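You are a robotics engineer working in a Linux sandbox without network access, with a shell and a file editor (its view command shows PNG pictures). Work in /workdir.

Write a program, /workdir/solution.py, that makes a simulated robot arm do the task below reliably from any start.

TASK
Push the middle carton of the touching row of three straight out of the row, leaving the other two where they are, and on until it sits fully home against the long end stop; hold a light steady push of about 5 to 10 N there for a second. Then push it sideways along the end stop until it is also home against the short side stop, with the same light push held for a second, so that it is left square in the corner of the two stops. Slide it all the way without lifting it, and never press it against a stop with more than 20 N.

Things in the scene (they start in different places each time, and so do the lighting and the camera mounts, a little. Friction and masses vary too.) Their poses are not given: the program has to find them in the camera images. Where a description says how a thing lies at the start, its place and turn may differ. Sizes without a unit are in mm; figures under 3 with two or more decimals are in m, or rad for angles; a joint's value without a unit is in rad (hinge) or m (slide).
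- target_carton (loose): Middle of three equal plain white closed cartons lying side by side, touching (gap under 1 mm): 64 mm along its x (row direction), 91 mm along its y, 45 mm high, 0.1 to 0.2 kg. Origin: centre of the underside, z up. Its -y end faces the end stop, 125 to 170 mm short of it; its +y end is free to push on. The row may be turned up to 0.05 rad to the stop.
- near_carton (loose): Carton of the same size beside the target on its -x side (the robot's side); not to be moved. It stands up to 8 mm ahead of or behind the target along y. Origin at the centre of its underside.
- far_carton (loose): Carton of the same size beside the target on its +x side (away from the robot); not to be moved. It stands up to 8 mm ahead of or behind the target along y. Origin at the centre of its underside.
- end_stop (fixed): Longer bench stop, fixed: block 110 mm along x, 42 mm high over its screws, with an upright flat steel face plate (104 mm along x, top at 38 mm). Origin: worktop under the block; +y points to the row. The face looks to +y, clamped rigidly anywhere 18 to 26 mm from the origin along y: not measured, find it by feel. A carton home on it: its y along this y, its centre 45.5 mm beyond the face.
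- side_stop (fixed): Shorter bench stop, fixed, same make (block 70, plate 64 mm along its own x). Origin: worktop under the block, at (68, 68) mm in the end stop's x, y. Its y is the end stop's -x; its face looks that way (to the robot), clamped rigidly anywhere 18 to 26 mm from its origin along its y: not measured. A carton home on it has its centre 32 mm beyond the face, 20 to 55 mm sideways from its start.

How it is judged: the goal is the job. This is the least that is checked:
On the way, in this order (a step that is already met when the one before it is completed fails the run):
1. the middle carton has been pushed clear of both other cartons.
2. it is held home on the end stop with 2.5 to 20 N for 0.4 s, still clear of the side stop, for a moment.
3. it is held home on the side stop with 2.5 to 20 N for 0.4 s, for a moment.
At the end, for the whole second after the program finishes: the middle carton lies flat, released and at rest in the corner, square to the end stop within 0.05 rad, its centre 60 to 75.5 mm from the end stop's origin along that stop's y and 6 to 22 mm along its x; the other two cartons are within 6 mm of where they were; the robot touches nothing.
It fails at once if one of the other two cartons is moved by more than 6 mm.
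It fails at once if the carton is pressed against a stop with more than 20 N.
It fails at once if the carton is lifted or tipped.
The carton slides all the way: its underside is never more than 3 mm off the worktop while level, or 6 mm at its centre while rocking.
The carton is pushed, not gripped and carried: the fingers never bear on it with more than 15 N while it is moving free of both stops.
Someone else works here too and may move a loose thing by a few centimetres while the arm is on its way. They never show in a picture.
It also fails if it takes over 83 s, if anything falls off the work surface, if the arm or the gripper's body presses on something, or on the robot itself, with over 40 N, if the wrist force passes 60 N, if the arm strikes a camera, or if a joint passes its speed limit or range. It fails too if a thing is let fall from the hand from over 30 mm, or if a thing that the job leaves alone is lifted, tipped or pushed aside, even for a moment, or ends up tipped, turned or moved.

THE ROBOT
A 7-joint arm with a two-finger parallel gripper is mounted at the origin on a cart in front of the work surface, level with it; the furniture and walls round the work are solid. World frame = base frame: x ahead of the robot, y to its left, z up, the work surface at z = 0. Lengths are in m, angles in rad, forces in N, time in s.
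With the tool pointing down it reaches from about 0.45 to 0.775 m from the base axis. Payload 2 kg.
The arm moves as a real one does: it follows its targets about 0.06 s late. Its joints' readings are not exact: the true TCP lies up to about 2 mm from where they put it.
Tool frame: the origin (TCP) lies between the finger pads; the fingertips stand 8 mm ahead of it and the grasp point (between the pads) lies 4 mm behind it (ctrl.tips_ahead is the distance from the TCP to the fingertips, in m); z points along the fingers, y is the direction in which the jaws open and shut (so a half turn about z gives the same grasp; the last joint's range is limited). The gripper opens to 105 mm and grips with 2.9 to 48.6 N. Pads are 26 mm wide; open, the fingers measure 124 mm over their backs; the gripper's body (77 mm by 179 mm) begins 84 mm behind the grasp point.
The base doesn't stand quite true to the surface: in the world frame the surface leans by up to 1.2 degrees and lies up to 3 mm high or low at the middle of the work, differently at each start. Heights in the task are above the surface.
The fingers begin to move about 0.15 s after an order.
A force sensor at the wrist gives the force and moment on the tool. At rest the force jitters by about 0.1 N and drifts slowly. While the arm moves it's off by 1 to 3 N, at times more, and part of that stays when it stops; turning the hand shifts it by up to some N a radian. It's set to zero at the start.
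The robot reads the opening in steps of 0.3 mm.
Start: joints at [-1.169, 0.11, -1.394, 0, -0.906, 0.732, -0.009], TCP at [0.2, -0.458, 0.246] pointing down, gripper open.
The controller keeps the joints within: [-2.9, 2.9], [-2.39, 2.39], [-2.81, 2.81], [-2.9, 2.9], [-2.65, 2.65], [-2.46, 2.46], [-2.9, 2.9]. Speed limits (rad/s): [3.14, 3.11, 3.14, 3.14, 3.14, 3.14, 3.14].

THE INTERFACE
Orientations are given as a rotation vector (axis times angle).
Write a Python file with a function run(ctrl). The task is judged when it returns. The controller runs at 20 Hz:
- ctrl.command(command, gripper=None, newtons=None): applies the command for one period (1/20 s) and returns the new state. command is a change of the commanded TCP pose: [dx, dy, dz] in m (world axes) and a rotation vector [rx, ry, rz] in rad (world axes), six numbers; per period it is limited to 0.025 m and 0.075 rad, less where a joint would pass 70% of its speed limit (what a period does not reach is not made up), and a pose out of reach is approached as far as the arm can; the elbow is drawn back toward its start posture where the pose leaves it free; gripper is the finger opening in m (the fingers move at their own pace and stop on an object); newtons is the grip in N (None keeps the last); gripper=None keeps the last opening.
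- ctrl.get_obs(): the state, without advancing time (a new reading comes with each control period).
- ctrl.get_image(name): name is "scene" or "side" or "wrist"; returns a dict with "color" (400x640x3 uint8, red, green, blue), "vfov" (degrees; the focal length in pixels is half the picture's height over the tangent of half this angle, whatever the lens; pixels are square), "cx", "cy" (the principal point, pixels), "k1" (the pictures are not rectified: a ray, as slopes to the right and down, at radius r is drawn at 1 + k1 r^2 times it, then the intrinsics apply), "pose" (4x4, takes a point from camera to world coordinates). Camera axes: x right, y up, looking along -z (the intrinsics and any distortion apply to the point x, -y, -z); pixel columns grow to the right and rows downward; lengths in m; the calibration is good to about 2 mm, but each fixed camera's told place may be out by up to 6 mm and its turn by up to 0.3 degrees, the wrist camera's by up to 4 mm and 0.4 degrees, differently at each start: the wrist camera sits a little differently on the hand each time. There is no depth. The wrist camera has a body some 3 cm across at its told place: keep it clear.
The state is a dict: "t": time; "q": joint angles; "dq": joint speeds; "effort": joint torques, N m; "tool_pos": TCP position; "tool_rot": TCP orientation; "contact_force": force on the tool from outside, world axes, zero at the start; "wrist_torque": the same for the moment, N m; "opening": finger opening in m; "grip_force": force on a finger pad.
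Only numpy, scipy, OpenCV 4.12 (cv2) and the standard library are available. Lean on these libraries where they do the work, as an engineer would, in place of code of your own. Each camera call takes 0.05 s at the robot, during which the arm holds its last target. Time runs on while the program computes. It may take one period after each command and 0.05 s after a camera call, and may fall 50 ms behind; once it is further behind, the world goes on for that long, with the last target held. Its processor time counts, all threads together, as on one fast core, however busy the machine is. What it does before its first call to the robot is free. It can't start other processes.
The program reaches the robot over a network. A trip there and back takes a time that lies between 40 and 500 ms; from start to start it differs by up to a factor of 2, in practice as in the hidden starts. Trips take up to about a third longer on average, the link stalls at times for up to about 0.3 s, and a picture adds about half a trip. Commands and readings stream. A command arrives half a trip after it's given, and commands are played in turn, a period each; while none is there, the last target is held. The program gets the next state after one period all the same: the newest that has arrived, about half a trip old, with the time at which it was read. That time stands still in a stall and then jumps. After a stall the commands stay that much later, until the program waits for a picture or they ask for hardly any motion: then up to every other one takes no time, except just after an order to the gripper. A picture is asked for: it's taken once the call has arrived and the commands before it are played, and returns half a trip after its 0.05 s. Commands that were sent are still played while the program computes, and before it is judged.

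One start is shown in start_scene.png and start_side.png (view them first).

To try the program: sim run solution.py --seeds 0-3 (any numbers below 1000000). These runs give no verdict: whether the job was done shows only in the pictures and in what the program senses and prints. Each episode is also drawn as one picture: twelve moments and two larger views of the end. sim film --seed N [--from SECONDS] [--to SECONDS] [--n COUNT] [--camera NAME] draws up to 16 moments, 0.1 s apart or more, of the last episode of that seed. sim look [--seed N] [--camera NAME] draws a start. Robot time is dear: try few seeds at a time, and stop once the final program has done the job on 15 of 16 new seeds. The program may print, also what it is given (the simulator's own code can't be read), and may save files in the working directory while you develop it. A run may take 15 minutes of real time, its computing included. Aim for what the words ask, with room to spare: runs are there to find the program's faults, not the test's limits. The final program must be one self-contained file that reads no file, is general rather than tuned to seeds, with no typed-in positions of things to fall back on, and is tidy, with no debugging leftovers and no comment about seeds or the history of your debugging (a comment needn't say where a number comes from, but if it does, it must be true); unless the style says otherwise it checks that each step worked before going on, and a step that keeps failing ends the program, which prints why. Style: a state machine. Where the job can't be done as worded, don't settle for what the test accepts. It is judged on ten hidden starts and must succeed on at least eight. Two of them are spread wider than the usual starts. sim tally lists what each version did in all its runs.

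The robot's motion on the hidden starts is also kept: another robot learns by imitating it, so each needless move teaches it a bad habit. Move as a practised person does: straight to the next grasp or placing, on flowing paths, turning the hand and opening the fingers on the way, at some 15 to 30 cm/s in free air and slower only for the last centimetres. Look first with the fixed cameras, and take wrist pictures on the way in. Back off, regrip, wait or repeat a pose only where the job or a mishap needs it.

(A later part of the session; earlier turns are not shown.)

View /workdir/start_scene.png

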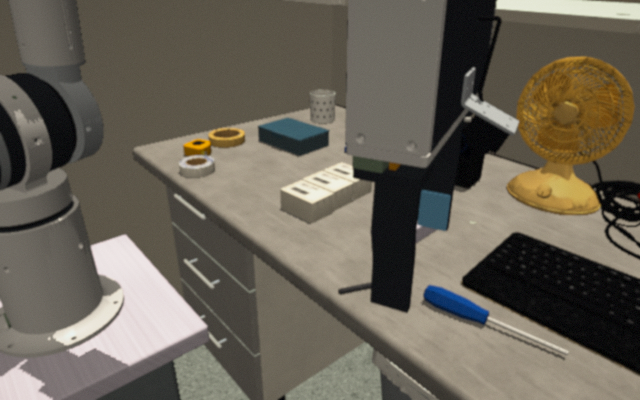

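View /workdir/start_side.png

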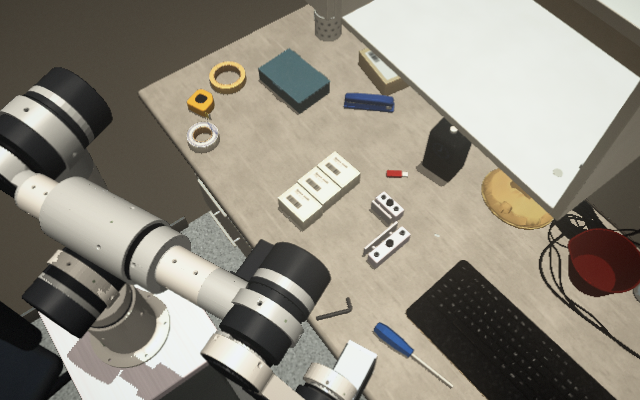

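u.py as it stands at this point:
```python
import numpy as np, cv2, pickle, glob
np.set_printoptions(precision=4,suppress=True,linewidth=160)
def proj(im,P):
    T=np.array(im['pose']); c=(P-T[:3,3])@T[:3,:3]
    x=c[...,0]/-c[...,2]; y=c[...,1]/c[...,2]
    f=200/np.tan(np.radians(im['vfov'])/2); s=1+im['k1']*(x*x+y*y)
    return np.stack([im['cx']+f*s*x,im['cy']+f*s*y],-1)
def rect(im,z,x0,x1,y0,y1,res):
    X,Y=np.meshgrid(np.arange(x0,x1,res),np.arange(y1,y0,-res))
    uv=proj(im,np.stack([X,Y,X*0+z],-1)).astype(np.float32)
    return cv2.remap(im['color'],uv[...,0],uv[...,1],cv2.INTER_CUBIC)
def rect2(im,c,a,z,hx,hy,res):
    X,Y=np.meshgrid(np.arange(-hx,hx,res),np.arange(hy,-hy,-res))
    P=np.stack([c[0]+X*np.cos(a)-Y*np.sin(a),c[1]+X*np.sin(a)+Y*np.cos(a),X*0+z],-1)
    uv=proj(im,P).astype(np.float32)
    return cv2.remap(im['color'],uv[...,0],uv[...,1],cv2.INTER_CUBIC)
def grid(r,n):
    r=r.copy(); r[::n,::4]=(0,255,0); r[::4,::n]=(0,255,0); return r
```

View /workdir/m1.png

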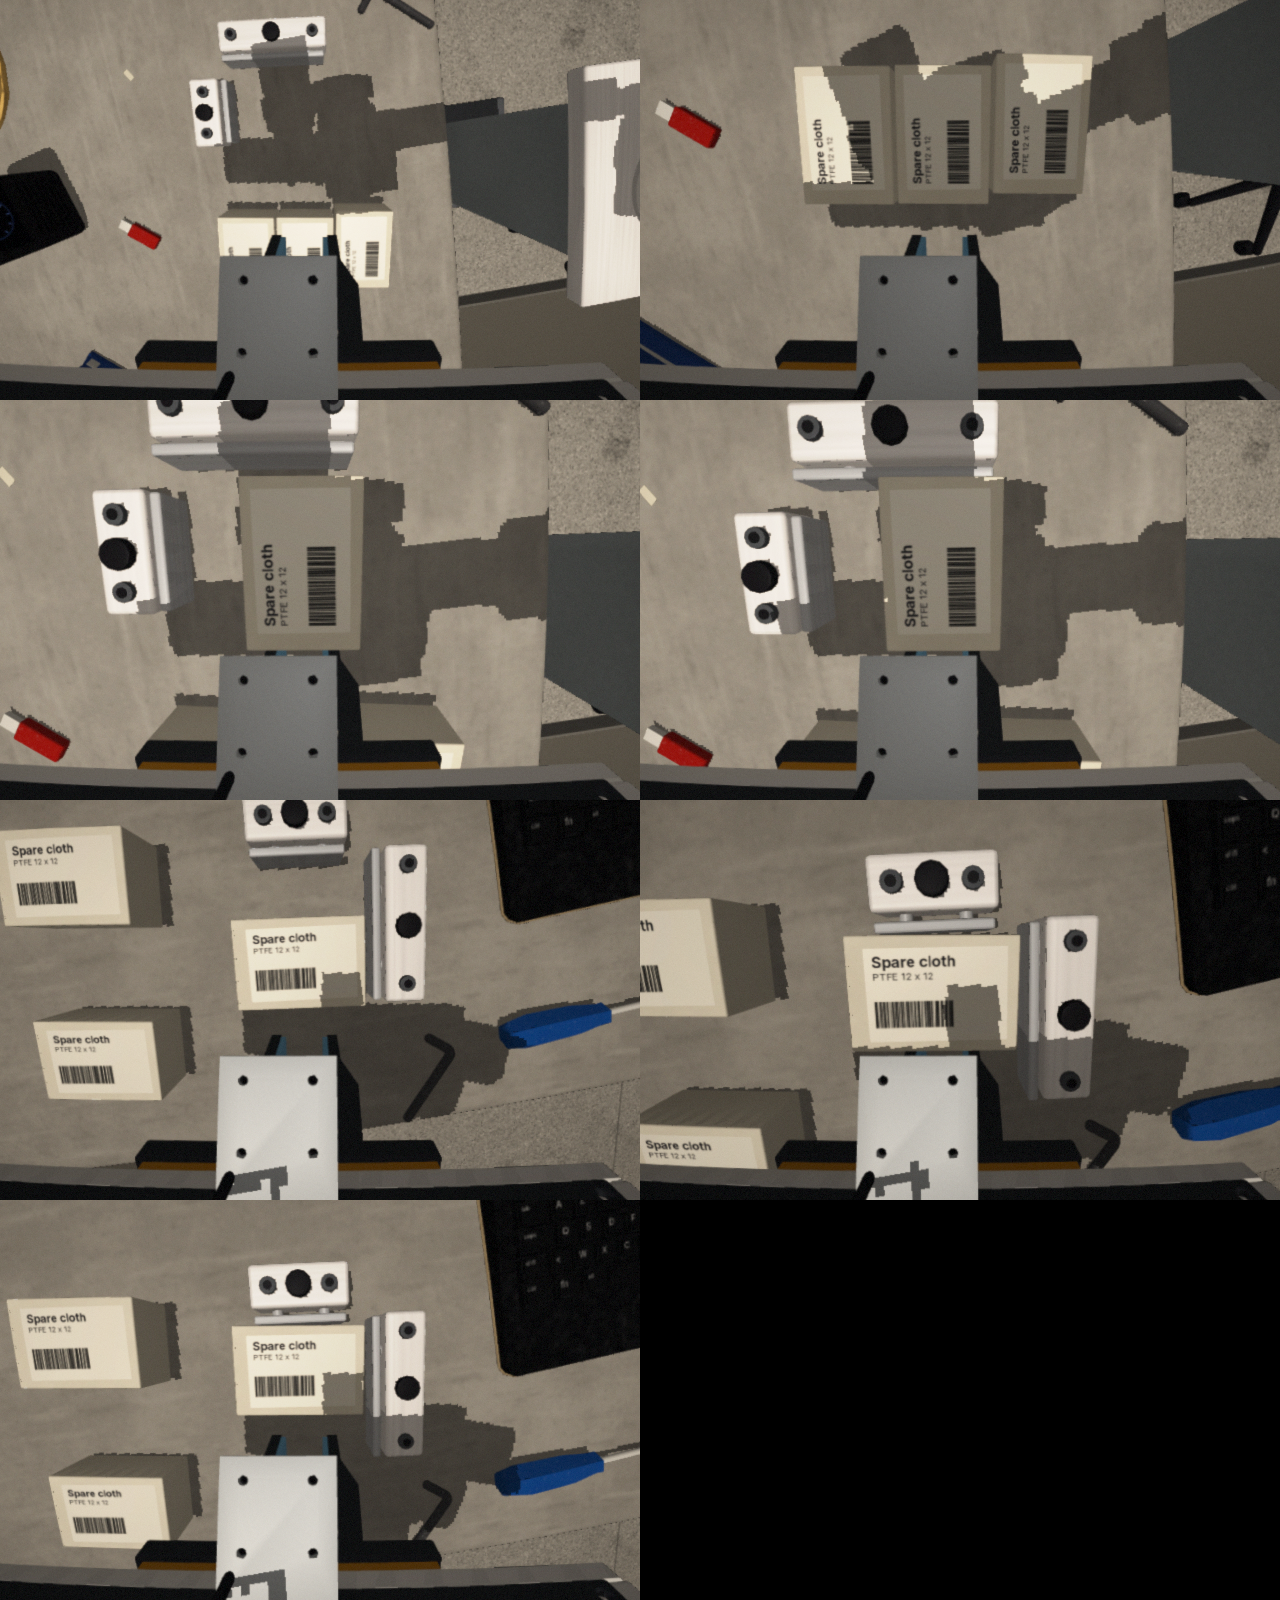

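```bash
cd /workdir; cat > solution.py <<'E'
"""Push the middle carton of a row of three into the corner of two bench stops.

The hand pushes with the edges of its slightly parted fingers, whose two points of contact keep
the carton square. The cameras place the cartons and the stops; the stops' faces are found by feel.
Lengths are in m, angles in rad, forces in N.
"""
from collections import Counter, deque
from dataclasses import dataclass

import cv2
import numpy as np
from scipy.optimize import least_squares
from scipy.spatial.transform import Rotation

cv2.setNumThreads(1)

MM = 1e-3
PERIOD = 0.05

# The things.
CARTON_WIDTH, CARTON_LENGTH, CARTON_HEIGHT = 64 * MM, 91 * MM, 45 * MM
SIDE_STOP_AT = 68 * MM                  # along both of the end stop's axes
FACE_MIN, FACE_MAX = 18 * MM, 26 * MM   # from a stop's origin to its face
ROW_FROM_STOP = 215 * MM                # roughly, origin to origin; centres a search

# Marks on top of the things, in mm: rectangles (x0, x1, y0, y1) on a carton, and the
# screw heads (x, y, radius, height) of both stops in the end stop's frame.
LABEL = (-25.5, 25.5, -39.8, 35.8)
BARCODE = (-17.3, -2.6, -10.7, 31.7)
TITLE = (15.3, 21.2, -12.5, 31.5)
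SUBTITLE = (9.0, 12.5, -0.5, 31.5)
SCREWS = ((-41, -7, 6, 37), (0, -7, 8.7, 41), (41, -7, 6, 37),
          (75, 47, 6, 37), (75, 68, 8.7, 41), (75, 89, 6, 37))

# The hand.
OPENING = 22 * MM       # leaves some 10 mm each side of the fingers between the outer cartons
FINGER_EDGE = 13 * MM   # from the TCP to the edges that push
FINGER_BACK = 10 * MM   # thickness of a finger
LEAN = 0.08             # the fingertips lead, so that they meet the carton low down
PUSH_HEIGHT = 22 * MM
HOVER_HEIGHT = 75 * MM
LOOK_GAP = 28 * MM      # fingers to carton for the first close look
LANDING_GAP = 12 * MM   # fingers to carton on coming down and on leaving
AIR_SPEED, PUSH_SPEED, TURN_SPEED, ACCELERATION = 0.30, 0.11, 1.35, 0.8

# Seating the carton.
PAUSE_GAP = 20 * MM     # short of the end stop by more than the fixed camera can err
FEEL_MARGIN = 2 * MM    # feeling starts this far before the nearest place a face can be
HUG = 1.5 * MM          # drift toward the end stop that keeps the carton on it going sideways
HOLD_FORCE, HOLD_BAND, HOLD_TIME = 7.6, (6.2, 9.3), 1.1
STIFFNESS = 8.0 / MM    # of arm and carton against a stop, taken on the high side
BLOCKED_FORCE = 10.0
HOME_TOLERANCE, SQUARE_TOLERANCE = 2.5 * MM, 0.035
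MAX_TRIES = 3


class Failure(Exception):
    """The job cannot go on."""


@dataclass(frozen=True)
class Frame:
    """A place and turn on the worktop; z is the worktop's height there."""
    x: float
    y: float
    yaw: float
    z: float = 0.0

    @property
    def xy(self):
        return np.array([self.x, self.y])

    @property
    def axes(self):
        """Unit x and y vectors, as rows."""
        c, s = np.cos(self.yaw), np.sin(self.yaw)
        return np.array([[c, s], [-s, c]])

    def to_world(self, points):
        return np.asarray(points) @ self.axes + self.xy

    def to_local(self, points):
        return (np.asarray(points) - self.xy) @ self.axes.T

    def moved(self, x=0.0, y=0.0, yaw=0.0):
        return Frame(*self.to_world([x, y]), self.yaw + yaw, self.z)


# ---------------------------------------------------------------------------------------------
# Vision: dark marks give a coarse place, edges the fine one. Both use log brightness, which
# makes a mark look the same in light and in the arm's shadow.

CELL = 1.5 * MM         # pixel size of the top views
MIN_MATCH = 0.45


def cells(half_x, half_y):
    """Coordinates of the pixels of a top view, shape (rows, columns, 2)."""
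    nx, ny = round(half_x / CELL), round(half_y / CELL)
    return np.dstack(np.meshgrid(np.arange(-nx, nx + 1), np.arange(-ny, ny + 1))) * CELL


def blurred(picture):
    return cv2.GaussianBlur(picture.astype(np.float32), (0, 0), 1.0)


@dataclass(frozen=True)
class Model:
    """What a thing looks like from above."""
    height: float           # of its marks
    centre: tuple           # of the template, in the thing's frame
    template: np.ndarray    # darkness
    mask: np.ndarray        # the part of the template that counts, or None for all
    edges: np.ndarray       # rows of x, y, z and the normal that points to the brighter side


def rectangle_edges(rectangle, height, bright_inside):
    x0, x1, y0, y1 = np.array(rectangle) * MM
    corners = np.array([[x0, y0], [x1, y0], [x1, y1], [x0, y1]])
    for start, end in zip(corners, np.roll(corners, -1, axis=0)):
        length = np.linalg.norm(end - start)
        inward = np.array([start[1] - end[1], end[0] - start[0]]) / length
        count = round(length / (5 * MM))
        for share in (np.arange(count) + 0.5) / count:
            yield *(start + share * (end - start)), height, *(inward if bright_inside else -inward)


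def carton_model():
    x, y = cells(27 * MM, 40 * MM).transpose(2, 0, 1) / MM
    darkness = sum(weight * ((x0 < x) & (x < x1) & (y0 < y) & (y < y1))
                   for (x0, x1, y0, y1), weight in ((BARCODE, 1.0), (TITLE, 0.6), (SUBTITLE, 0.25)))
    edges = [*rectangle_edges(LABEL, CARTON_HEIGHT, True),
             *rectangle_edges(BARCODE, CARTON_HEIGHT, False)]
    return Model(CARTON_HEIGHT, (0.0, 0.0), blurred(darkness), None, np.array(edges))


def stops_model():
    centre = (18 * MM, 41 * MM)
    x, y = (cells(70 * MM, 60 * MM) + centre).transpose(2, 0, 1) / MM
    darkness = sum(np.hypot(x - sx, y - sy) < radius for sx, sy, radius, _ in SCREWS)
    (_, end_y, _, _), (side_x, _, _, _) = SCREWS[0], SCREWS[-1]
    blocks = ((abs(x) < 52) & (abs(y - end_y) < 12)) | ((abs(x - side_x) < 12) & (y > 36))
    turns = np.linspace(0, 2 * np.pi, 12, endpoint=False)
    edges = [((sx + radius * c) * MM, (sy + radius * s) * MM, height * MM, c, s)
             for sx, sy, radius, height in SCREWS for c, s in zip(np.cos(turns), np.sin(turns))]
    return Model(39 * MM, centre, blurred(darkness), blocks.astype(np.float32), np.array(edges))


CARTON, STOPS = carton_model(), stops_model()


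class View:
    """One camera picture and the means to find things in it."""

    def __init__(self, picture):
        grey = cv2.cvtColor(picture["color"], cv2.COLOR_RGB2GRAY).astype(np.float32)
        self.brightness = cv2.GaussianBlur(np.log(grey + 20), (0, 0), 0.6)
        pose = np.asarray(picture["pose"])
        self.turn, self.eye = pose[:3, :3], pose[:3, 3]
        self.focal = grey.shape[0] / 2 / np.tan(np.radians(picture["vfov"]) / 2)
        self.principal = np.array([picture["cx"], picture["cy"]])
        self.k1 = picture["k1"]

    def sample(self, xy, z):
        """Log brightness at world points; NaN outside the picture."""
        points = np.dstack([xy, np.broadcast_to(z, xy.shape[:2])])
        rays = (points - self.eye) @ self.turn * [1, -1, -1]
        slopes = rays[..., :2] / rays[..., 2:]
        slopes *= 1 + self.k1 * np.minimum((slopes ** 2).sum(axis=2, keepdims=True), 3)
        pixels = (self.principal + self.focal * slopes).astype(np.float32)
        return cv2.remap(self.brightness, pixels, None, cv2.INTER_LINEAR, borderValue=np.nan)

    def search(self, model, guess, reach, turns, count=1):
        """The `count` best matches within `reach` (x, y) of a guess, sharing one of the turns."""
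        rows, columns = model.template.shape
        grid = cells(reach[0] + columns // 2 * CELL, reach[1] + rows // 2 * CELL)
        kernel = np.ones((17, 17), np.uint8)
        best_score, best = MIN_MATCH * count, []
        for turn in turns:
            frame = guess.moved(yaw=turn)
            top = self.sample(frame.to_world(grid + model.centre), guess.z + model.height)
            unseen = np.isnan(top)
            marks = cv2.morphologyEx(np.where(unseen, 0, top), cv2.MORPH_BLACKHAT, kernel)
            marks = blurred(np.where(unseen, 0, np.minimum(marks, 1.0)))
            marks[::2, ::2] += 0.02     # so that a blank patch correlates with nothing
            scores = cv2.matchTemplate(marks, model.template, cv2.TM_CCOEFF_NORMED, mask=model.mask)
            total, found = 0.0, []
            for _ in range(count):
                _, score, _, (column, row) = cv2.minMaxLoc(scores)
                total += score
                if score > MIN_MATCH:
                    found.append(frame.moved(*grid[row + rows // 2, column + columns // 2]))
                cv2.circle(scores, (column, row), round(0.8 * CARTON_WIDTH / CELL), -1, cv2.FILLED)
            if len(found) == count and total > best_score:
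                best_score, best = total, found
        return best

    def refine(self, model, frame, z_doubt):
        """Fit the model's edges, starting from a match. Returns None if too few agree."""
        z_prior = frame.z
        for span in (4 * MM, 2 * MM, 1.5 * MM):
            edges, seen = self._find_edges(model, frame, span)
            if len(edges) < 24:
                return None
            rays = seen - self.eye

            def misfit(params):
                trial = Frame(*params)
                scale = (trial.z + edges[:, 2] - self.eye[2]) / rays[:, 2]
                points = trial.to_local(self.eye[:2] + scale[:, None] * rays[:, :2])
                across = ((points - edges[:, :2]) * edges[:, 3:]).sum(axis=1) / MM
                return np.append(across, 0.4 * (trial.z - z_prior) / z_doubt)

            fit = least_squares(misfit, [frame.x, frame.y, frame.yaw, frame.z], loss="soft_l1",
                                f_scale=0.3, x_scale=[MM, MM, 0.02, 3 * MM], ftol=1e-4)
            frame = Frame(*fit.x)
        return frame if np.mean(abs(fit.fun) < 0.8) > 0.6 else None

    def _find_edges(self, model, frame, span):
        """The model's edges that show, and the world points where they do."""
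        steps = np.linspace(-span, span, 33)
        normals = model.edges[:, 3:] @ frame.axes
        tangents = normals[:, ::-1] * [-1, 1]
        origins = frame.to_world(model.edges[:, :2])
        heights = frame.z + model.edges[:, 2:3]
        lines = origins[:, None] + steps[:, None] * normals[:, None]
        profiles = np.mean([self.sample(lines + shift * MM * tangents[:, None], heights)
                            for shift in (-1.2, -0.4, 0.4, 1.2)], axis=0)
        slopes = np.gradient(profiles, steps / MM, axis=1)
        slopes = np.nan_to_num(cv2.GaussianBlur(slopes, (9, 1), 0.3 * MM / (steps[1] - steps[0])))
        peaks = slopes.argmax(axis=1)
        good = (slopes.max(axis=1) > 0.008) & (peaks > 0) & (peaks < len(steps) - 1)
        good &= np.isfinite(profiles).all(axis=1)
        points = np.hstack([origins + steps[peaks, None] * normals, heights])
        return model.edges[good], points[good]

    def find_row(self, guess, reach, turns):
        """Three cartons, in order along the row, or an empty list."""
        found = self.search(CARTON, guess, reach, turns, count=3)
        return sorted(found, key=lambda carton: guess.to_local(carton.xy)[0])

    def find_carton(self, guess):
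        for turns in ((0.0,), np.linspace(-0.4, 0.4, 11)):
            for match in self.search(CARTON, guess, (45 * MM, 45 * MM), turns):
                carton = self.refine(CARTON, match, 10 * MM)
                if carton:
                    return carton
        return None

    def find_stops(self, guess, z):
        """The end stop's frame, near an earlier sighting; z is the worktop's height nearby."""
        guess = Frame(guess.x, guess.y, guess.yaw, z)
        found = self.search(STOPS, guess, (20 * MM, 20 * MM), (0.0,))
        return self.refine(STOPS, found[0], 1 * MM) if found else None


# ---------------------------------------------------------------------------------------------
# Motion. The hand's pose is (x, y, z, heading, lean). At heading h it pushes along the -y axis
# of a frame of yaw h, with the wrist camera in front, over the carton.

POINTING_DOWN = Rotation.from_matrix([[0, 1, 0], [1, 0, 0], [0, 0, -1]])


def orientation(pose):
    return Rotation.from_euler("xz", [-pose[4], pose[3]]) * POINTING_DOWN


def forward(heading):
    return np.array([np.sin(heading), -np.cos(heading)])


def behind(xy, heading, distance, height):
    """The pose that pushes toward a point from some way behind it."""
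    return np.array([*(xy - distance * forward(heading)), height, heading, LEAN])


@dataclass(frozen=True)
class Leg:
    """One stroke of a move; it starts `overlap` seconds before the stroke before it ends."""
    goal: np.ndarray
    speed: float = AIR_SPEED
    overlap: float = 0.0


class Arm:
    """Streams poses to the controller and keeps track of how late the readings answer them."""

    def __init__(self, ctrl):
        self.ctrl = ctrl
        self.state = ctrl.get_obs()
        self.turn = Rotation.from_rotvec(self.state["tool_rot"])
        heading = (self.turn * POINTING_DOWN.inv()).as_euler("xyz")[2]
        self.pose = np.array([*self.state["tool_pos"], heading, 0.0])
        self.sent = deque(maxlen=30)
        self.lags = []
        self.rest_force = np.zeros(3)

    @property
    def xy(self):
        return np.asarray(self.state["tool_pos"][:2])

    @property
    def lag(self):
        """Periods from sending a command to reading its effect."""
        return int(np.percentile(self.lags, 30)) + 1

    def resistance(self):
        """Force against the direction of pushing, since the hand last stood still."""
        return -(self.state["contact_force"] - self.rest_force)[:2] @ forward(self.pose[3])

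    def step(self, pose, opening=None):
        turn = orientation(pose)
        change = np.r_[pose[:3] - self.pose[:3], (turn * self.turn.inv()).as_rotvec()]
        self.state = self.ctrl.command(change, gripper=opening)
        self.pose, self.turn = pose, turn
        self.sent.appendleft(pose[:3])
        if len(self.sent) == self.sent.maxlen and np.linalg.norm(change[:3]) > 0.08 * PERIOD:
            distances = np.linalg.norm(np.array(self.sent) - self.state["tool_pos"], axis=1)
            self.lags.append(distances.argmin())

    def glide(self, *legs, opening=None, guarded=False):
        """Run overlapping strokes as one flowing move. A guarded move ends if it meets resistance."""
        strokes, origin, end = [], self.pose, 0.0
        for leg in legs:
            change = leg.goal - origin
            distance, angle = np.linalg.norm(change[:3]), np.linalg.norm(change[3:])
            duration = max(np.pi / 2 * distance / leg.speed, np.pi / 2 * angle / TURN_SPEED,
                           np.pi * np.sqrt(distance / ACCELERATION / 2), 4 * PERIOD)
            start = max(end - leg.overlap, 0.0)
            strokes.append((change, start, duration))
            origin, end = leg.goal, max(end, start + duration)
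        origin, resisted = self.pose, 0
        self.sent.clear()
        for t in np.arange(1, np.ceil(end / PERIOD) + 1) * PERIOD:
            self.step(origin + sum(change * np.sin(np.pi / 2 * np.clip((t - start) / duration, 0, 1)) ** 2
                                   for change, start, duration in strokes), opening)
            opening = None
            pressed = np.linalg.norm(self.state["contact_force"] - self.rest_force) > BLOCKED_FORCE
            resisted = resisted + 1 if guarded and pressed else 0
            if resisted == 2:
                self.glide(Leg(np.r_[self.xy, self.state["tool_pos"][2], self.pose[3:]]))
                self.glide(*self.way_out())
                raise Failure("the hand met something in its way")

    def way_out(self):
        """Back off the carton, far enough to free the joints' friction, and rise above it."""
        back = np.r_[self.pose[:2] - LANDING_GAP * forward(self.pose[3]), self.pose[2:]]
        return Leg(back, speed=0.05), Leg(np.r_[back[:2], HOVER_HEIGHT, back[3:]], overlap=0.12)

    def look(self, camera):
        """Take a picture, and zero the force while the hand stands still for it."""
        view = View(self.ctrl.get_image(camera))
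        self.state = self.ctrl.get_obs()
        self.rest_force = np.asarray(self.state["contact_force"])
        return view

    def seat(self, reach):
        """Feel forward for a stop and hold the light push on it. False if none is within reach.

        The travel that the force reading does not yet answer for is kept so short that it could
        not take the push past HOLD_FORCE, and the hand waits out any stall of the link.
        """
        direction = np.r_[forward(self.pose[3]), 0, 0, 0]
        unanswered = deque([0.0] * self.lag, maxlen=self.lag)
        top_step = HOLD_FORCE / STIFFNESS / self.lag
        readings, zero, travel, backlog, held_since = [], 0.0, 0.0, 0.0, None
        deadline = self.state["t"] + 15.0
        while travel < reach and self.state["t"] < deadline:
            force = np.mean(readings[-2:]) - zero if readings else 0.0
            if not HOLD_BAND[0] < force < HOLD_BAND[1]:
                held_since = None
            elif held_since is None:
                held_since = self.state["t"]
            elif self.state["t"] - held_since > HOLD_TIME:
                return force
            advance = 0.0
            if backlog > 0:
                backlog -= 1
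            else:
                if held_since is None:
                    room = (HOLD_FORCE - force) / STIFFNESS - sum(unanswered)
                    advance = np.clip(room, -top_step if force > HOLD_FORCE else 0.0, top_step)
                unanswered.append(advance)
            read_at = self.state["t"]
            self.step(self.pose + advance * direction)
            travel += advance
            if self.state["t"] - read_at < PERIOD / 5:
                backlog += 1.5
                continue
            readings.append(self.resistance())
            if len(readings) == self.lag + 4:
                zero = np.clip(np.median(readings[-5:]), -2.0, 1.0)
        return None


# ---------------------------------------------------------------------------------------------
# The job. Each state is a method that returns the next state, or None when all is done.

class Job:
    def __init__(self, ctrl):
        self.arm = Arm(ctrl)
        self.carton = self.stops = None
        self.neighbours = []
        self.finger_edge = FINGER_EDGE  # TCP to the pushed face, as the wrist camera sees it
        self.home = np.zeros(2)         # the carton's centre on each stop, in the end stop's frame
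        self.tries = Counter()

    def run(self):
        state = self.survey
        while state:
            state = state()

    def report(self, text):
        print(f"{self.arm.state['t']:5.1f} s  {text}")

    def retry(self, state, reason):
        self.tries[state.__name__] += 1
        if self.tries[state.__name__] >= MAX_TRIES:
            raise Failure(reason)
        self.report(f"{reason}; trying again")
        return state

    def carton_at(self):
        """The carton's centre in the end stop's frame."""
        return self.stops.to_local(self.carton.xy)

    def look_at_corner(self):
        """Update carton and stops from one wrist picture, so that they share its errors."""
        for _ in range(MAX_TRIES):
            view = self.arm.look("wrist")
            carton = view.find_carton(self.carton)
            stops = carton and view.find_stops(self.stops, carton.z)
            if stops:
                self.carton, self.stops = carton, stops
                return
        if self.arm.pose[2] < HOVER_HEIGHT / 2:
            self.arm.glide(*self.arm.way_out())
        raise Failure("the wrist camera cannot find " + ("the stops" if carton else "the carton"))

    def off_end_stop(self):
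        return (abs(self.carton_at()[1] - self.home[1]) > HOME_TOLERANCE
                or abs(self.carton.yaw - self.stops.yaw) > SQUARE_TOLERANCE)

    def way_in(self, heading, half_size):
        """Come down behind the carton, after checking that the fingers have room there."""
        landing = behind(self.carton.xy, heading, half_size + self.finger_edge + LANDING_GAP, PUSH_HEIGHT)
        fingers = Frame(*landing[:2], heading).to_world(cells(OPENING / 2 + FINGER_BACK, FINGER_EDGE))
        extent = np.array([CARTON_WIDTH, CARTON_LENGTH]) / 2 + 3 * MM
        if any((abs(other.to_local(fingers)) < extent).all(axis=2).any() for other in self.neighbours):
            raise Failure("another carton is where the fingers must go")
        return Leg(np.r_[landing[:2], HOVER_HEIGHT, landing[3:]]), Leg(landing, overlap=0.25)

    def seat(self, axis):
        """Seat the carton on the stop ahead and note where it came home along the given axis."""
        force = self.arm.seat(FACE_MAX - FACE_MIN + 4 * FEEL_MARGIN)
        if force:
            half_size = (CARTON_WIDTH, CARTON_LENGTH)[axis] / 2
            centre = self.arm.xy + (self.finger_edge + half_size) * forward(self.arm.pose[3])
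            self.home[axis] = self.stops.to_local(centre)[axis]
            self.carton = Frame(*centre, self.stops.yaw, self.carton.z)
            self.report(f"held {force:.1f} N on the {('side', 'end')[axis]} stop, "
                        f"centre at {self.home[axis] / MM:.1f} mm")
        return force

    def survey(self):
        """Find the row and the stops with the overhead camera."""
        view = self.arm.look("side")
        within_reach = Frame(0.58, 0.0, 0.0)
        row = view.find_row(within_reach, (0.25, 0.22), np.linspace(-0.4, 0.4, 5))
        if not row:
            return self.retry(self.survey, "no row of three cartons in sight")
        found = view.search(STOPS, row[1].moved(y=-ROW_FROM_STOP), (0.10, 0.08), np.linspace(-0.24, 0.24, 9))
        self.stops = found and view.refine(STOPS, found[0], 1 * MM)
        if not self.stops:
            return self.retry(self.survey, "no stops in sight")
        self.carton = Frame(*row[1].xy, self.stops.yaw)
        return self.approach_row

    def approach_row(self):
        """Fly to above the free end of the row and see from close by where it is now."""
        distance = CARTON_LENGTH / 2 + FINGER_EDGE + LOOK_GAP
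        self.arm.glide(Leg(behind(self.carton.xy, self.carton.yaw, distance, HOVER_HEIGHT)), opening=OPENING)
        view = self.arm.look("wrist")
        row = view.find_row(self.carton, (0.125, 0.06), (-0.08, 0.0, 0.08))
        if not row:
            return self.retry(self.relocate_row, "the wrist camera does not see the whole row")
        fitted = [view.refine(CARTON, carton, 10 * MM) for carton in row]
        if not fitted[1]:
            self.carton = row[1]
            return self.retry(self.approach_row, "no clear view of the middle carton")
        self.report(f"row found {np.linalg.norm(fitted[1].xy - self.carton.xy) / MM:.0f} mm from its first sighting")
        self.carton, self.neighbours = fitted[1], [fitted[0] or row[0], fitted[2] or row[2]]
        return self.push_out

    def relocate_row(self):
        """Rise for a wider view of a row that is not where it was."""
        self.arm.glide(Leg(self.arm.pose + [0, 0, 0.09, 0, 0]))
        row = self.arm.look("wrist").find_row(self.carton, (0.17, 0.11), np.linspace(-0.4, 0.4, 9))
        if not row:
            raise Failure("the row of three cartons is lost")
        self.carton = row[1]
        return self.approach_row

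    def push_out(self):
        """Push the carton along its own length, out of the row and on to just short of the end stop."""
        heading = self.carton.yaw
        way_in = self.way_in(heading, CARTON_LENGTH / 2)
        travel = max(self.carton_at()[1] - CARTON_LENGTH / 2 - FACE_MAX - PAUSE_GAP, 5 * MM)
        self.carton = self.carton.moved(y=-travel)
        goal = behind(self.carton.xy, heading, CARTON_LENGTH / 2 + self.finger_edge, PUSH_HEIGHT)
        self.arm.glide(*way_in, Leg(goal, PUSH_SPEED, overlap=0.2), guarded=True)
        self.look_at_corner()
        finger_edge = (self.carton.xy - self.arm.xy) @ forward(heading) - CARTON_LENGTH / 2
        if abs(finger_edge - FINGER_EDGE) > 8 * MM or abs(self.carton.yaw - heading) > 0.1:
            self.arm.glide(*self.arm.way_out())
            return self.retry(self.return_to_end, "the carton did not stay on the fingers")
        self.finger_edge = finger_edge
        return self.seat_on_end_stop

    def seat_on_end_stop(self):
        """Square the carton to the end stop over the last centimetres, and seat it."""
        x, y = self.carton_at()
        centre = self.stops.to_world([x, min(y, FACE_MAX + FEEL_MARGIN + CARTON_LENGTH / 2)])
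        hand = Frame(*self.carton.xy, self.arm.pose[3]).to_local(self.arm.pose[:2])
        goal = np.r_[Frame(*centre, self.stops.yaw).to_world(hand), PUSH_HEIGHT, self.stops.yaw, LEAN]
        self.arm.glide(Leg(goal, speed=0.04), guarded=True)
        if not self.seat(axis=1):
            self.arm.glide(*self.arm.way_out())
            return self.retry(self.return_to_end, "no steady push on the end stop")
        return self.cross_over

    def return_to_end(self):
        """Get back behind the carton's free end, to push it to the end stop once more."""
        distance = CARTON_LENGTH / 2 + self.finger_edge + LANDING_GAP
        self.arm.glide(Leg(behind(self.carton.xy, self.carton.yaw, distance, HOVER_HEIGHT)))
        self.look_at_corner()
        return self.push_out

    def cross_over(self):
        """Swing over the carton's corner to its near side, and check that it is on the end stop."""
        distance = CARTON_WIDTH / 2 + self.finger_edge + LANDING_GAP
        hover = behind(self.carton.xy, self.stops.yaw + np.pi / 2, distance, HOVER_HEIGHT)
        self.arm.glide(*self.arm.way_out(), Leg(hover, overlap=0.3))
        self.look_at_corner()
        if self.off_end_stop():
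            return self.retry(self.return_to_end, "the carton is not home on the end stop")
        return self.seat_on_side_stop

    def seat_on_side_stop(self):
        """Push the carton along the end stop and seat it on the side stop."""
        heading = self.stops.yaw + np.pi / 2
        x, y = self.carton_at()
        centre = self.stops.to_world([max(x, SIDE_STOP_AT - FACE_MAX - FEEL_MARGIN - CARTON_WIDTH / 2), y - HUG])
        goal = behind(centre, heading, CARTON_WIDTH / 2 + self.finger_edge, PUSH_HEIGHT)
        self.arm.glide(*self.way_in(heading, CARTON_WIDTH / 2), Leg(goal, 0.07, overlap=0.12), guarded=True)
        seated = self.seat(axis=0)
        self.carton = self.carton if seated else Frame(*centre, self.stops.yaw, self.carton.z)
        self.arm.glide(*self.arm.way_out())
        self.look_at_corner()
        if self.off_end_stop():
            return self.retry(self.return_to_end, "the carton has left the end stop")
        if not seated or abs(self.carton_at()[0] - self.home[0]) > HOME_TOLERANCE:
            return self.retry(self.seat_on_side_stop, "the carton is not home on the side stop")
        x, y = self.carton_at() / MM
        self.report(f"done: centre at ({x:.1f}, {y:.1f}) mm, {self.carton.yaw - self.stops.yaw:+.3f} rad from square")
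        return None


def run(ctrl):
    job = Job(ctrl)
    try:
        job.run()
    except Failure as failure:
        job.report(f"gave up: {failure}")
E
cat > t1.py <<'E'
from u import *
import solution as S, time
from solution import *
L,I=pickle.load(open('d/p2.pkl','rb')); L1,I1=pickle.load(open('d/p1.pkl','rb'))
D=pickle.load(open(glob.glob('d/p0*')[0],'rb'))
def f(F): return None if not F else '(%.1f %.1f %.4f z%.1f)'%(F.x*1e3,F.y*1e3,F.yaw,F.z*1e3)
v=View(D['side']);t=time.process_time()
row=v.find_row(Frame(.58,0,0),(.25,.22),np.linspace(-.4,.4,5)); print([f(r) for r in row],time.process_time()-t)
fo=v.search(STOPS,row[1].moved(y=-.215),(.1,.08),np.linspace(-.24,.24,9)); st=v.refine(STOPS,fo[0],.001); print(f(fo[0]),f(st),time.process_time()-t)
c=Frame(*row[1].xy,st.yaw)
for im in [I1[k][1] for k in (1,2,4,5,8)]+[I[1][1]]:
    v=View(im);t=time.process_time(); r=v.find_row(c,(.125,.06),(-.08,0,.08)); print([f(v.refine(CARTON,x,.01)) for x in r],v.eye[2],time.process_time()-t)
for im in [I1[0][1],I1[8][1]]+[i[1] for i in I if i[0]=='wrist']:
    v=View(im);t=time.process_time(); c=v.find_carton(st.moved(-.01,.07)); s=v.find_stops(st,c.z if c else 0); print(f(c),f(s),f(s and v.refine(STOPS,s,.1)),c and s and s.to_local(c.xy)*1e3,v.eye[2],time.process_time()-t)
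E
python3 t1.py
```

```text
['(440.9 8.3 -0.2000 z0.0)', '(505.9 4.3 -0.2000 z0.0)', '(569.7 -5.6 -0.2000 z0.0)'] 0.09395607000000017
(498.4 -225.0 -0.1400 z0.0) None 0.18322588000000017
Traceback (most recent call last):
  File "/workdir/t1.py", line 10, in <module>
    c=Frame(*row[1].xy,st.yaw)
                       ^^^^^^
AttributeError: 'NoneType' object has no attribute 'yaw'
```

```bash
cd /workdir; cat > t2.py <<'E'
from u import *
import solution as S, time
from solution import *
L,I=pickle.load(open('d/p2.pkl','rb')); L1,I1=pickle.load(open('d/p1.pkl','rb'))
def f(F): return None if not F else '(%.1f %.1f %.4f z%.1f)'%(F.x*1e3,F.y*1e3,F.yaw,F.z*1e3)
c=Frame(.506,.004,-.14); st=Frame(.4984,-.225,-.14)
OUT=Model(0,0,0,0,np.array(list(rectangle_edges((-32,32,-45.5,45.5),.045,True))))
def resid(v,F):
    out=[]
    for M in (CARTON,OUT):
        e,s=v._find_edges(M,F,.002); p=F.to_local(s[:,:2])*1e3
        for ax in (0,1):
            k=abs(e[:,3+ax])>.5
            for val in np.unique(e[k,ax].round(5)):
                m=k&(abs(e[:,ax]-val)<1e-4); out.append('%s%.1f:%.1f(%.1f)'%('xy'[ax],val*1e3,np.median(p[m,ax]),p[m,ax].std()))
    return ' '.join(out)
for im in [I1[k][1] for k in (1,2,4,5,8)]+[I[1][1]]:
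    v=View(im);t=time.process_time(); r=v.find_row(c,(.125,.06),(-.08,0,.08)); r=[v.refine(CARTON,x,.01) for x in r]; print([f(x) for x in r],v.eye[2],time.process_time()-t)
    if r and r[1]: print('    ',resid(v,r[1]))
for im in [i[1] for i in I if i[0]=='wrist'][2:]:
    v=View(im); c=v.find_carton(st.moved(-.01,.07)); print(f(c),resid(v,c))
# screws: centroid rays, triangulated
ims=[I1[0][1],I1[8][1]]+[i[1] for i in I if i[0]=='wrist']
for im in ims:
    v=View(im); m=v.search(STOPS,st,(.02,.02),(0,.02)); print(f(m and m[0]))
    if not m: continue
    s=''
    for sx,sy,r,h in SCREWS:
        tt=np.linspace(0,2*np.pi,32,endpoint=False); M=Model(0,0,0,0,np.array([((sx+r*np.cos(a))*MM,(sy+r*np.sin(a))*MM,h*MM,np.cos(a),np.sin(a)) for a in tt]))
        e,p=v._find_edges(M,m[0],.003)
        if len(e)<26: s+=' - '; continue
        p=Frame(.4984,-.225,-.12).to_local(p[:,:2])*1e3
        q=least_squares(lambda q:np.hypot(*(p-q[:2]).T)-q[2],[*p.mean(0),r],loss='cauchy',f_scale=.3).x; s+=' %.1f,%.1f r%.1f |'%tuple(q)
    print('   ',s, Frame(.4984,-.225,-.12).to_local(v.eye[:2]),v.eye[2])
E
python3 t2.py
```

```text
['(447.5 9.6 -0.1488 z-0.9)', '(511.9 -1.0 -0.1901 z4.6)', '(578.9 -4.3 -0.1587 z0.5)'] 0.33103075379288777 0.03598372000000005
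     x-25.5:-25.3(0.4) x-17.3:-16.7(0.5) x-2.6:-2.8(0.3) x25.5:25.5(0.7) y-39.8:-39.5(0.4) y35.8:34.9(0.0) x-32.0:-31.0(0.6) x32.0:31.5(0.6) y-45.5:-44.7(0.5) y45.5:45.1(0.3)
['(446.9 8.4 -0.1475 z-0.8)', '(513.4 4.7 -0.1488 z-0.6)', '(578.9 -5.4 -0.1524 z-0.0)'] 0.2905443452821274 0.030228849999999863
     x-25.5:-25.4(0.2) x-17.3:-17.3(0.1) x-2.6:-2.8(0.2) x25.5:25.5(0.2) y-39.8:-39.8(0.2) y-10.7:-10.7(0.1) y31.7:32.1(0.1) y35.8:35.8(0.1) x-32.0:-31.4(0.3) x32.0:31.4(0.8) y-45.5:-45.9(0.3) y45.5:46.2(0.8)
['(446.2 8.0 -0.1479 z-0.6)', '(513.1 4.6 -0.1520 z0.3)', '(578.6 -5.6 -0.1529 z0.8)'] 0.24039944308453068 0.028994790000000048
     x-25.5:-25.4(0.1) x-17.3:-17.3(0.0) x-2.6:-3.0(0.0) x25.5:25.5(0.1) y-39.8:-39.9(0.1) y-10.7:-10.7(0.1) y31.7:31.7(0.0) y35.8:35.9(0.1) x-32.0:-31.4(0.3) x32.0:31.3(0.4) y-45.5:-45.9(0.2) y45.5:45.9(0.3)
['(445.9 8.1 -0.1470 z0.7)', '(512.7 4.6 -0.1510 z1.2)', '(578.3 -5.6 -0.1556 z1.8)'] 0.19550100850153232 0.031750960000000106
     x-25.5:-25.4(0.1) x-17.3:-17.3(0.0) x-2.6:-2.8(0.0) x25.5:25.5(0.1) y-39.8:-39.8(0.1) y-10.7:-10.6(0.0) y31.7:31.7(0.0) y35.8:35.8(0.1) x-32.0:-31.3(0.3) x32.0:31.6(0.5) y-45.5:-45.8(0.3) y45.5:45.9(0.3)
['(443.3 7.6 -0.1458 z3.2)', '(509.3 4.6 -0.1459 z2.8)', '(574.4 -5.2 -0.1539 z2.1)'] 0.2706276863635316 0.03112260999999994
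     x-25.5:-25.1(0.2) x-17.3:-17.2(0.2) x-2.6:-2.9(0.2) x25.5:25.3(0.1) y-39.8:-40.1(0.1) y-10.7:-10.5(0.1) y31.7:31.8(0.1) y35.8:35.9(0.1) x-32.0:-31.0(0.4) x32.0:31.6(0.4) y-45.5:-46.4(0.4) y45.5:45.6(0.4)
['(446.1 7.9 -0.1485 z-0.9)', '(513.0 4.7 -0.1493 z-0.2)', '(578.6 -5.6 -0.1536 z0.1)'] 0.2467675869997759 0.031093489999999946
     x-25.5:-25.4(0.1) x-17.3:-17.3(0.0) x-2.6:-2.9(0.1) x25.5:25.5(0.2) y-39.8:-39.9(0.1) y-10.7:-10.7(0.0) y31.7:31.7(0.1) y35.8:35.8(0.1) x-32.0:-31.3(0.3) x32.0:31.4(0.5) y-45.5:-45.8(0.3) y45.5:45.9(0.2)
(491.8 -146.5 -0.1020 z-0.6) x-25.5:-25.4(0.1) x-17.3:-17.3(0.1) x-2.6:-2.8(0.0) x25.5:25.5(0.1) y-39.8:-39.9(0.1) y-10.7:-10.7(0.1) y31.7:31.7(0.1) y35.8:35.8(0.1) x-32.0:-31.5(0.4) x32.0:31.9(0.6) y-45.5:-46.0(0.5) y45.5:45.9(0.2)
(490.2 -158.3 -0.1008 z-0.7) x-25.5:-25.4(0.1) x-17.3:-17.3(0.0) x-2.6:-2.9(0.1) x25.5:25.5(0.1) y-39.8:-39.9(0.1) y-10.7:-10.6(0.0) y31.7:31.7(0.1) y35.8:35.9(0.0) x-32.0:-31.5(0.4) x32.0:31.9(0.6) y-45.5:-45.7(0.4) y45.5:45.9(0.3)
(490.0 -154.8 -0.1095 z-1.4) x-25.5:-25.5(0.1) x-17.3:-17.2(0.1) x-2.6:-3.0(0.1) x25.5:25.5(0.1) y-39.8:-39.8(0.1) y-10.7:-10.6(0.0) y31.7:31.6(0.1) y35.8:35.8(0.1) x-32.0:-31.5(0.4) x32.0:31.5(0.5) y-45.5:-45.8(0.3) y45.5:45.8(0.3)
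(528.5 -159.0 -0.1367 z-0.6) x-25.5:-25.4(0.2) x-17.3:-17.3(0.1) x-2.6:-2.9(0.0) x25.5:25.5(0.1) y-39.8:-39.9(0.1) y-10.7:-10.6(0.0) y31.7:31.6(0.1) y35.8:35.8(0.1) x-32.0:-31.3(0.3) x32.0:31.8(0.5) y-45.5:-45.8(0.3) y45.5:45.8(0.3)
(528.7 -158.6 -0.1372 z-1.6) x-25.5:-25.5(0.1) x-17.3:-17.2(0.1) x-2.6:-3.0(0.1) x25.5:25.5(0.1) y-39.8:-39.9(0.2) y-10.7:-10.6(0.0) y31.7:31.5(0.1) y35.8:35.9(0.1) x-32.0:-31.4(0.4) x32.0:31.7(0.3) y-45.5:-46.0(0.2) y45.5:45.6(0.3)
(509.0 -224.8 -0.1200 z0.0)
     -30.3,-6.2 r5.4 | 10.7,-6.0 r8.3 | 52.1,-6.0 r5.7 | 86.4,48.5 r5.7 | 85.8,69.2 r8.8 | 86.5,90.9 r5.7 | [-0.0326  0.0104] 0.3708684669537221
(505.7 -227.4 -0.1200 z0.0)
     -34.3,-9.0 r6.0 | 7.0,-8.2 r8.6 | 48.2,-8.5 r5.9 | 82.4,45.9 r5.9 | 81.8,66.9 r8.8 | 82.5,88.4 r6.0 | [0.0174 0.0447] 0.2706276863635316
(509.0 -224.8 -0.1200 z0.0)
     -30.2,-5.9 r5.7 | 10.6,-5.2 r8.7 | 52.3,-5.9 r5.9 | 86.5,48.6 r5.8 | 85.7,69.7 r8.7 | 86.4,90.8 r5.7 | [-0.0344  0.1044] 0.3570814355718326
None
(507.9 -221.8 -0.1400 z0.0)
     -  -  -  85.7,48.4 r6.2 | 85.8,69.8 r9.0 | 86.5,91.1 r6.6 | [-0.0254  0.0638] 0.19908028923325513
(507.5 -224.6 -0.1200 z0.0)
     -31.5,-6.4 r6.1 | 9.4,-5.5 r9.0 | 51.5,-6.2 r6.4 | 85.5,48.6 r6.1 | 84.5,69.5 r9.5 | 85.5,91.0 r6.0 | [-0.0256  0.0513] 0.19883634933417368
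(505.7 -227.4 -0.1200 z0.0)
     -34.2,-9.0 r6.0 | 7.0,-8.1 r8.7 | 48.3,-8.7 r6.1 | -  -  82.7,88.3 r6.2 | [-0.0023  0.0549] 0.2499271713983781
(505.7 -227.4 -0.1200 z0.0)
     -34.8,-9.5 r6.4 | 7.2,-8.5 r9.0 | 48.0,-9.0 r6.1 | 82.1,45.5 r6.0 | 81.7,66.6 r8.8 | 82.1,88.2 r6.1 | [0.0504 0.0533] 0.19857285362231888
(505.7 -227.4 -0.1200 z0.0)
     -34.6,-9.0 r6.1 | 7.1,-8.2 r8.7 | 48.0,-8.6 r5.9 | 82.0,45.7 r5.9 | 81.7,66.9 r8.6 | 82.1,88.3 r5.9 | [0.0417 0.0536] 0.2503673553906298
```

```bash
cd /workdir; cat > t3.py <<'E'
from u import *
from solution import *
L,I=pickle.load(open('d/p2.pkl','rb'))
for i in list(range(60,200,8))+list(range(200,575,20)):
    p,o=L[i]; print(i,(Rotation.from_rotvec(o['tool_rot'])*POINTING_DOWN.inv()).as_euler('xyz')-[0,0,np.pi/2*(i>370)],o['wrist_torque'],o['opening'])
W=[i[1] for i in I if i[0]=='wrist']
A=[rect2(W[k],(.51,-.17),-.12,.042,.075,.065,.0002) for k in (3,6)]
cv2.imwrite('m1.png',grid(np.hstack(A),50)[...,::-1])
E
python3 t3.py
```

View /workdir/m1.png

```text
60 [-0.0813 -0.0042 -0.1635] [-0.0304 -0.148   0.0152] 0.023940999999999997
68 [-0.0828  0.0001 -0.159 ] [-0.0044 -0.1461  0.0081] 0.023940999999999997
76 [-0.0833  0.0001 -0.1589] [-0.0168 -0.1395  0.0146] 0.023940999999999997
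84 [-0.0813 -0.0007 -0.1595] [-0.018  -0.1481  0.0097] 0.023940999999999997
92 [-0.0808  0.001  -0.1602] [-0.0104 -0.1632  0.0159] 0.023940999999999997
100 [-0.0804  0.0001 -0.1623] [ 0.0075 -0.1614  0.0135] 0.023940999999999997
108 [-0.0797  0.0001 -0.1617] [-0.0046 -0.157   0.0032] 0.023940999999999997
116 [-0.0802 -0.0002 -0.1613] [ 0.107  -0.1943  0.0115] 0.023940999999999997
124 [-0.0813  0.     -0.1612] [ 0.1139 -0.1798  0.0088] 0.023940999999999997
132 [-0.0814  0.0001 -0.1612] [ 0.0947 -0.1937  0.0153] 0.023940999999999997
140 [-0.0814  0.0001 -0.1612] [ 0.0985 -0.1733  0.0177] 0.023940999999999997
148 [-0.0815  0.0004 -0.1612] [ 0.0898 -0.1737  0.0103] 0.023940999999999997
156 [-0.0814  0.0004 -0.1611] [ 0.0889 -0.1904  0.0169] 0.023940999999999997
164 [-0.0813  0.0013 -0.155 ] [ 0.1161 -0.1748  0.0089] 0.023940999999999997
172 [-0.0819  0.0024 -0.1392] [ 0.1132 -0.158   0.0135] 0.023940999999999997
180 [-0.0814  0.0004 -0.1262] [ 0.08   -0.1574  0.0071] 0.023940999999999997
188 [-0.0814  0.0001 -0.1202] [ 0.103  -0.1458  0.0134] 0.023940999999999997
196 [-0.0814 -0.     -0.1202] [ 0.0718 -0.1137  0.0018] 0.023940999999999997
200 [-0.0813  0.     -0.1191] [ 0.1066 -0.1362  0.0008] 0.023940999999999997
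220 [-0.0813 -0.0003 -0.12  ] [ 0.1155 -0.1812  0.0167] 0.023940999999999997
240 [-0.0813 -0.0003 -0.1199] [ 0.1884 -0.1939  0.0113] 0.023940999999999997
260 [-0.0823  0.0002 -0.1196] [ 0.1406 -0.1691  0.0209] 0.023940999999999997
280 [-0.0823  0.0006 -0.1196] [ 0.1306 -0.1746  0.0057] 0.023940999999999997
300 [-0.0808  0.0004 -0.1198] [ 1.0871 -0.139  -0.013 ] 0.023940999999999997
320 [-0.0796  0.0004 -0.1198] [ 1.5082 -0.2213 -0.0048] 0.023940999999999997
340 [-0.0796  0.     -0.1239] [ 1.5176 -0.3475  0.0606] 0.023940999999999997
360 [-0.0779 -0.0032 -0.1264] [ 0.0114 -0.1479  0.0029] 0.023940999999999997
380 [-0.0855  0.0054 -0.5676] [ 0.0198  0.2001 -0.0397] 0.023940999999999997
400 [-0.0815  0.0002 -0.1588] [-0.0796  0.296  -0.0649] 0.023940999999999997
420 [-0.08   -0.0002 -0.159 ] [-0.0484  0.3426 -0.0644] 0.023940999999999997
440 [-0.0817 -0.0017 -0.1597] [-0.0475  0.4138 -0.0697] 0.023940999999999997
460 [-0.0819  0.0001 -0.1593] [-0.0213  0.4424 -0.0538] 0.023940999999999997
480 [-0.081  -0.0001 -0.1589] [-0.0492  0.5263 -0.0576] 0.023940999999999997
500 [-0.0813  0.0005 -0.1587] [-0.0394  0.4773 -0.0435] 0.023940999999999997
520 [-0.0767 -0.0003 -0.1593] [-0.2812  1.9576 -0.1003] 0.023940999999999997
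540 [-0.0764 -0.0004 -0.1593] [-0.2742  2.0445 -0.1004] 0.023940999999999997
560 [-0.0817  0.0008 -0.1576] [-0.0673  0.3133 -0.0589] 0.023940999999999997
```

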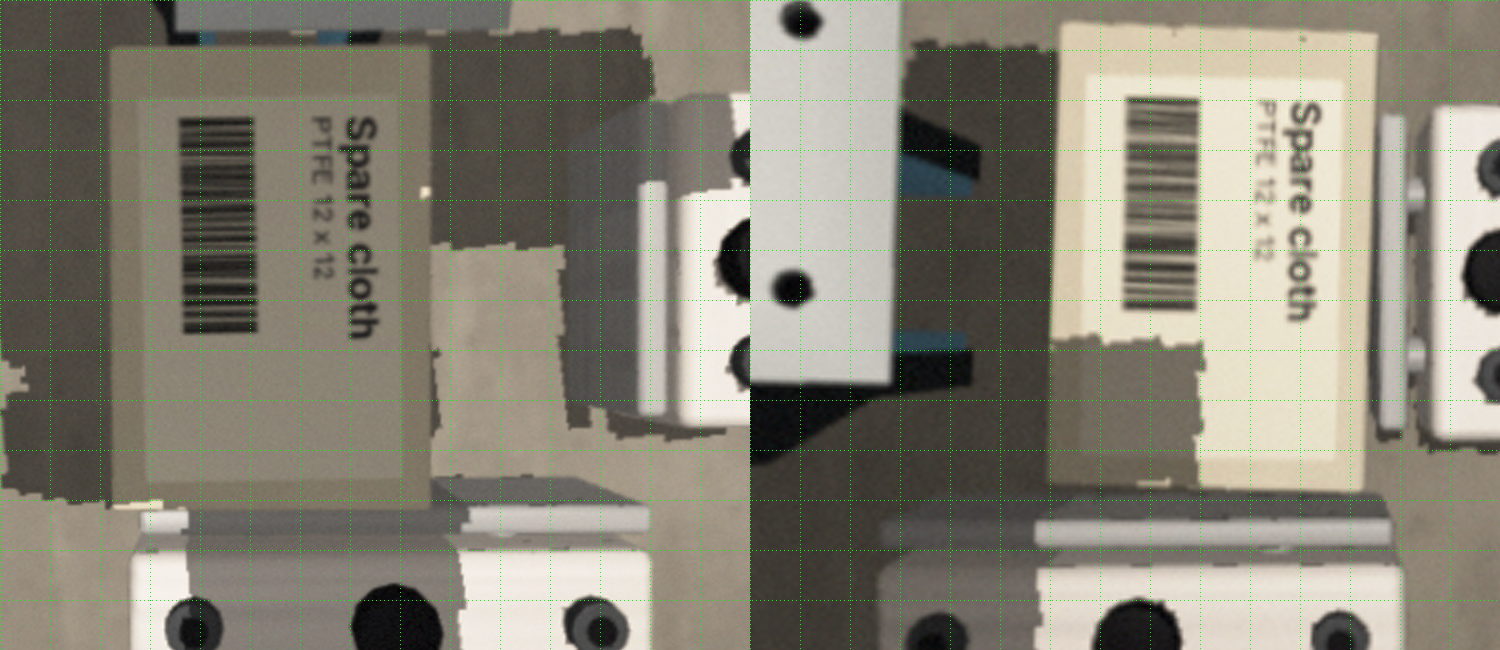

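```bash
cd /workdir; python3 - <<'E'
s=open('solution.py').read()
s=s.replace("""LABEL = (-25.5, 25.5, -39.8, 35.8)
BARCODE = (-17.3, -2.6, -10.7, 31.7)
TITLE = (15.3, 21.2, -12.5, 31.5)
SUBTITLE = (9.0, 12.5, -0.5, 31.5)
SCREWS = ((-41, -7, 6, 37), (0, -7, 8.7, 41), (41, -7, 6, 37),
          (75, 47, 6, 37), (75, 68, 8.7, 41), (75, 89, 6, 37))
""","""OUTLINE = (-30.9, 30.9, -44.9, 44.9)
LABEL = (-24.9, 25.0, -39.1, 35.1)
BARCODE = (-17.0, -2.8, -10.4, 31.1)
TITLE = (15.0, 20.8, -12.2, 30.9)
SUBTITLE = (8.8, 12.2, -0.5, 30.9)
SCREWS = ((-41, -7, 5.9, 37), (0, -6.2, 8.7, 41), (41, -7, 5.9, 37),
          (75, 47, 5.9, 37), (74.2, 68, 8.7, 41), (75, 89, 5.9, 37))
""")
s=s.replace("""        peaks = slopes.argmax(axis=1)
""","""        if not model.signed:
            slopes = abs(slopes)
        peaks = slopes.argmax(axis=1)
""")
s=s.replace("""brighter side
""","""brighter side
    signed: bool = True
""")
open('solution.py','w').write(s)
E
cat > t2.py <<'E'
from u import *
import solution as S, time
from solution import *
L,I=pickle.load(open('d/p2.pkl','rb')); L1,I1=pickle.load(open('d/p1.pkl','rb'))
def f(F): return None if not F else '(%.1f %.1f %.4f z%.1f)'%(F.x*1e3,F.y*1e3,F.yaw,F.z*1e3)
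c=Frame(.506,.004,-.14); st=Frame(.508,-.225,-.12)
OUT=Model(0,0,0,0,np.array(list(rectangle_edges(OUTLINE,.045,True))),False)
def off(v,F):
    G=F and v.refine(OUT,F,.0002)
    return G and '[%.1f %.1f %.4f | %.4f z%.1f]'%(*G.to_local(F.xy)*1e3,F.yaw-G.yaw,G.yaw,F.z*1e3)
for im in [I1[k][1] for k in (1,2,4,5,8)]+[I[1][1]]:
    v=View(im); r=v.find_row(c,(.125,.06),(-.08,0,.08)); print([off(v,v.refine(CARTON,x,.01)) for x in r])
for im in [i[1] for i in I if i[0]=='wrist'][2:]:
    v=View(im); c=v.find_carton(st.moved(-.01,.07)); s=v.find_stops(st,c.z); print(off(v,c),f(s),s and s.to_local(c.xy)*1e3)
D=pickle.load(open(glob.glob('d/p0*')[0],'rb'));v=View(D['side'])
fo=v.search(STOPS,st,(.1,.08),np.linspace(-.24,.24,9)); print(f(fo[0]),f(v.refine(STOPS,fo[0],.001)))
E
python3 t2.py
```

```text
['[-0.3 0.3 0.0183 | -0.1673 z4.6]', '[-0.1 -1.0 0.0021 | -0.1542 z4.1]', '[0.2 0.1 0.0062 | -0.1647 z6.1]']
['[-0.2 -0.1 0.0167 | -0.1649 z4.0]', '[-0.1 -0.1 0.0156 | -0.1655 z4.1]', '[1.8 0.1 -0.0226 | -0.1299 z4.7]']
['[-0.3 -0.1 0.0164 | -0.1650 z3.3]', '[0.0 -0.0 0.0136 | -0.1657 z4.0]', '[0.2 -0.1 0.0145 | -0.1686 z4.5]']
['[-0.3 -0.1 0.0158 | -0.1633 z3.7]', '[-0.0 -0.1 0.0138 | -0.1656 z4.1]', '[0.3 -0.1 0.0132 | -0.1703 z4.7]']
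['[-0.8 0.6 0.0227 | -0.1683 z7.6]', '[-0.2 0.7 0.0148 | -0.1615 z7.1]', '[0.2 0.7 0.0152 | -0.1698 z6.5]']
['[-0.3 -0.3 0.0137 | -0.1623 z3.0]', '[-0.1 -0.1 0.0129 | -0.1634 z3.7]', '[0.2 -0.1 0.0134 | -0.1676 z4.1]']
[-0.1 -0.0 0.0129 | -0.1160 z2.4] (507.7 -224.0 -0.1250 z2.8) [-25.5703  74.6233]
[-0.1 -0.1 0.0139 | -0.1161 z2.3] (507.8 -224.4 -0.1204 z3.1) [-25.605   63.3241]
[-0.1 0.1 0.0155 | -0.1256 z2.5] (505.1 -227.2 -0.1171 z1.9) [-23.2072  69.8255]
[-0.2 -0.0 0.0136 | -0.1510 z2.5] (505.3 -227.5 -0.1160 z1.9) [15.7251 70.4549]
[-0.2 0.1 0.0130 | -0.1508 z2.5] (505.3 -227.2 -0.1164 z1.8) [15.6989 70.526 ]
(500.4 -225.6 -0.1200 z0.0) (500.0 -225.3 -0.1208 z0.2)
```

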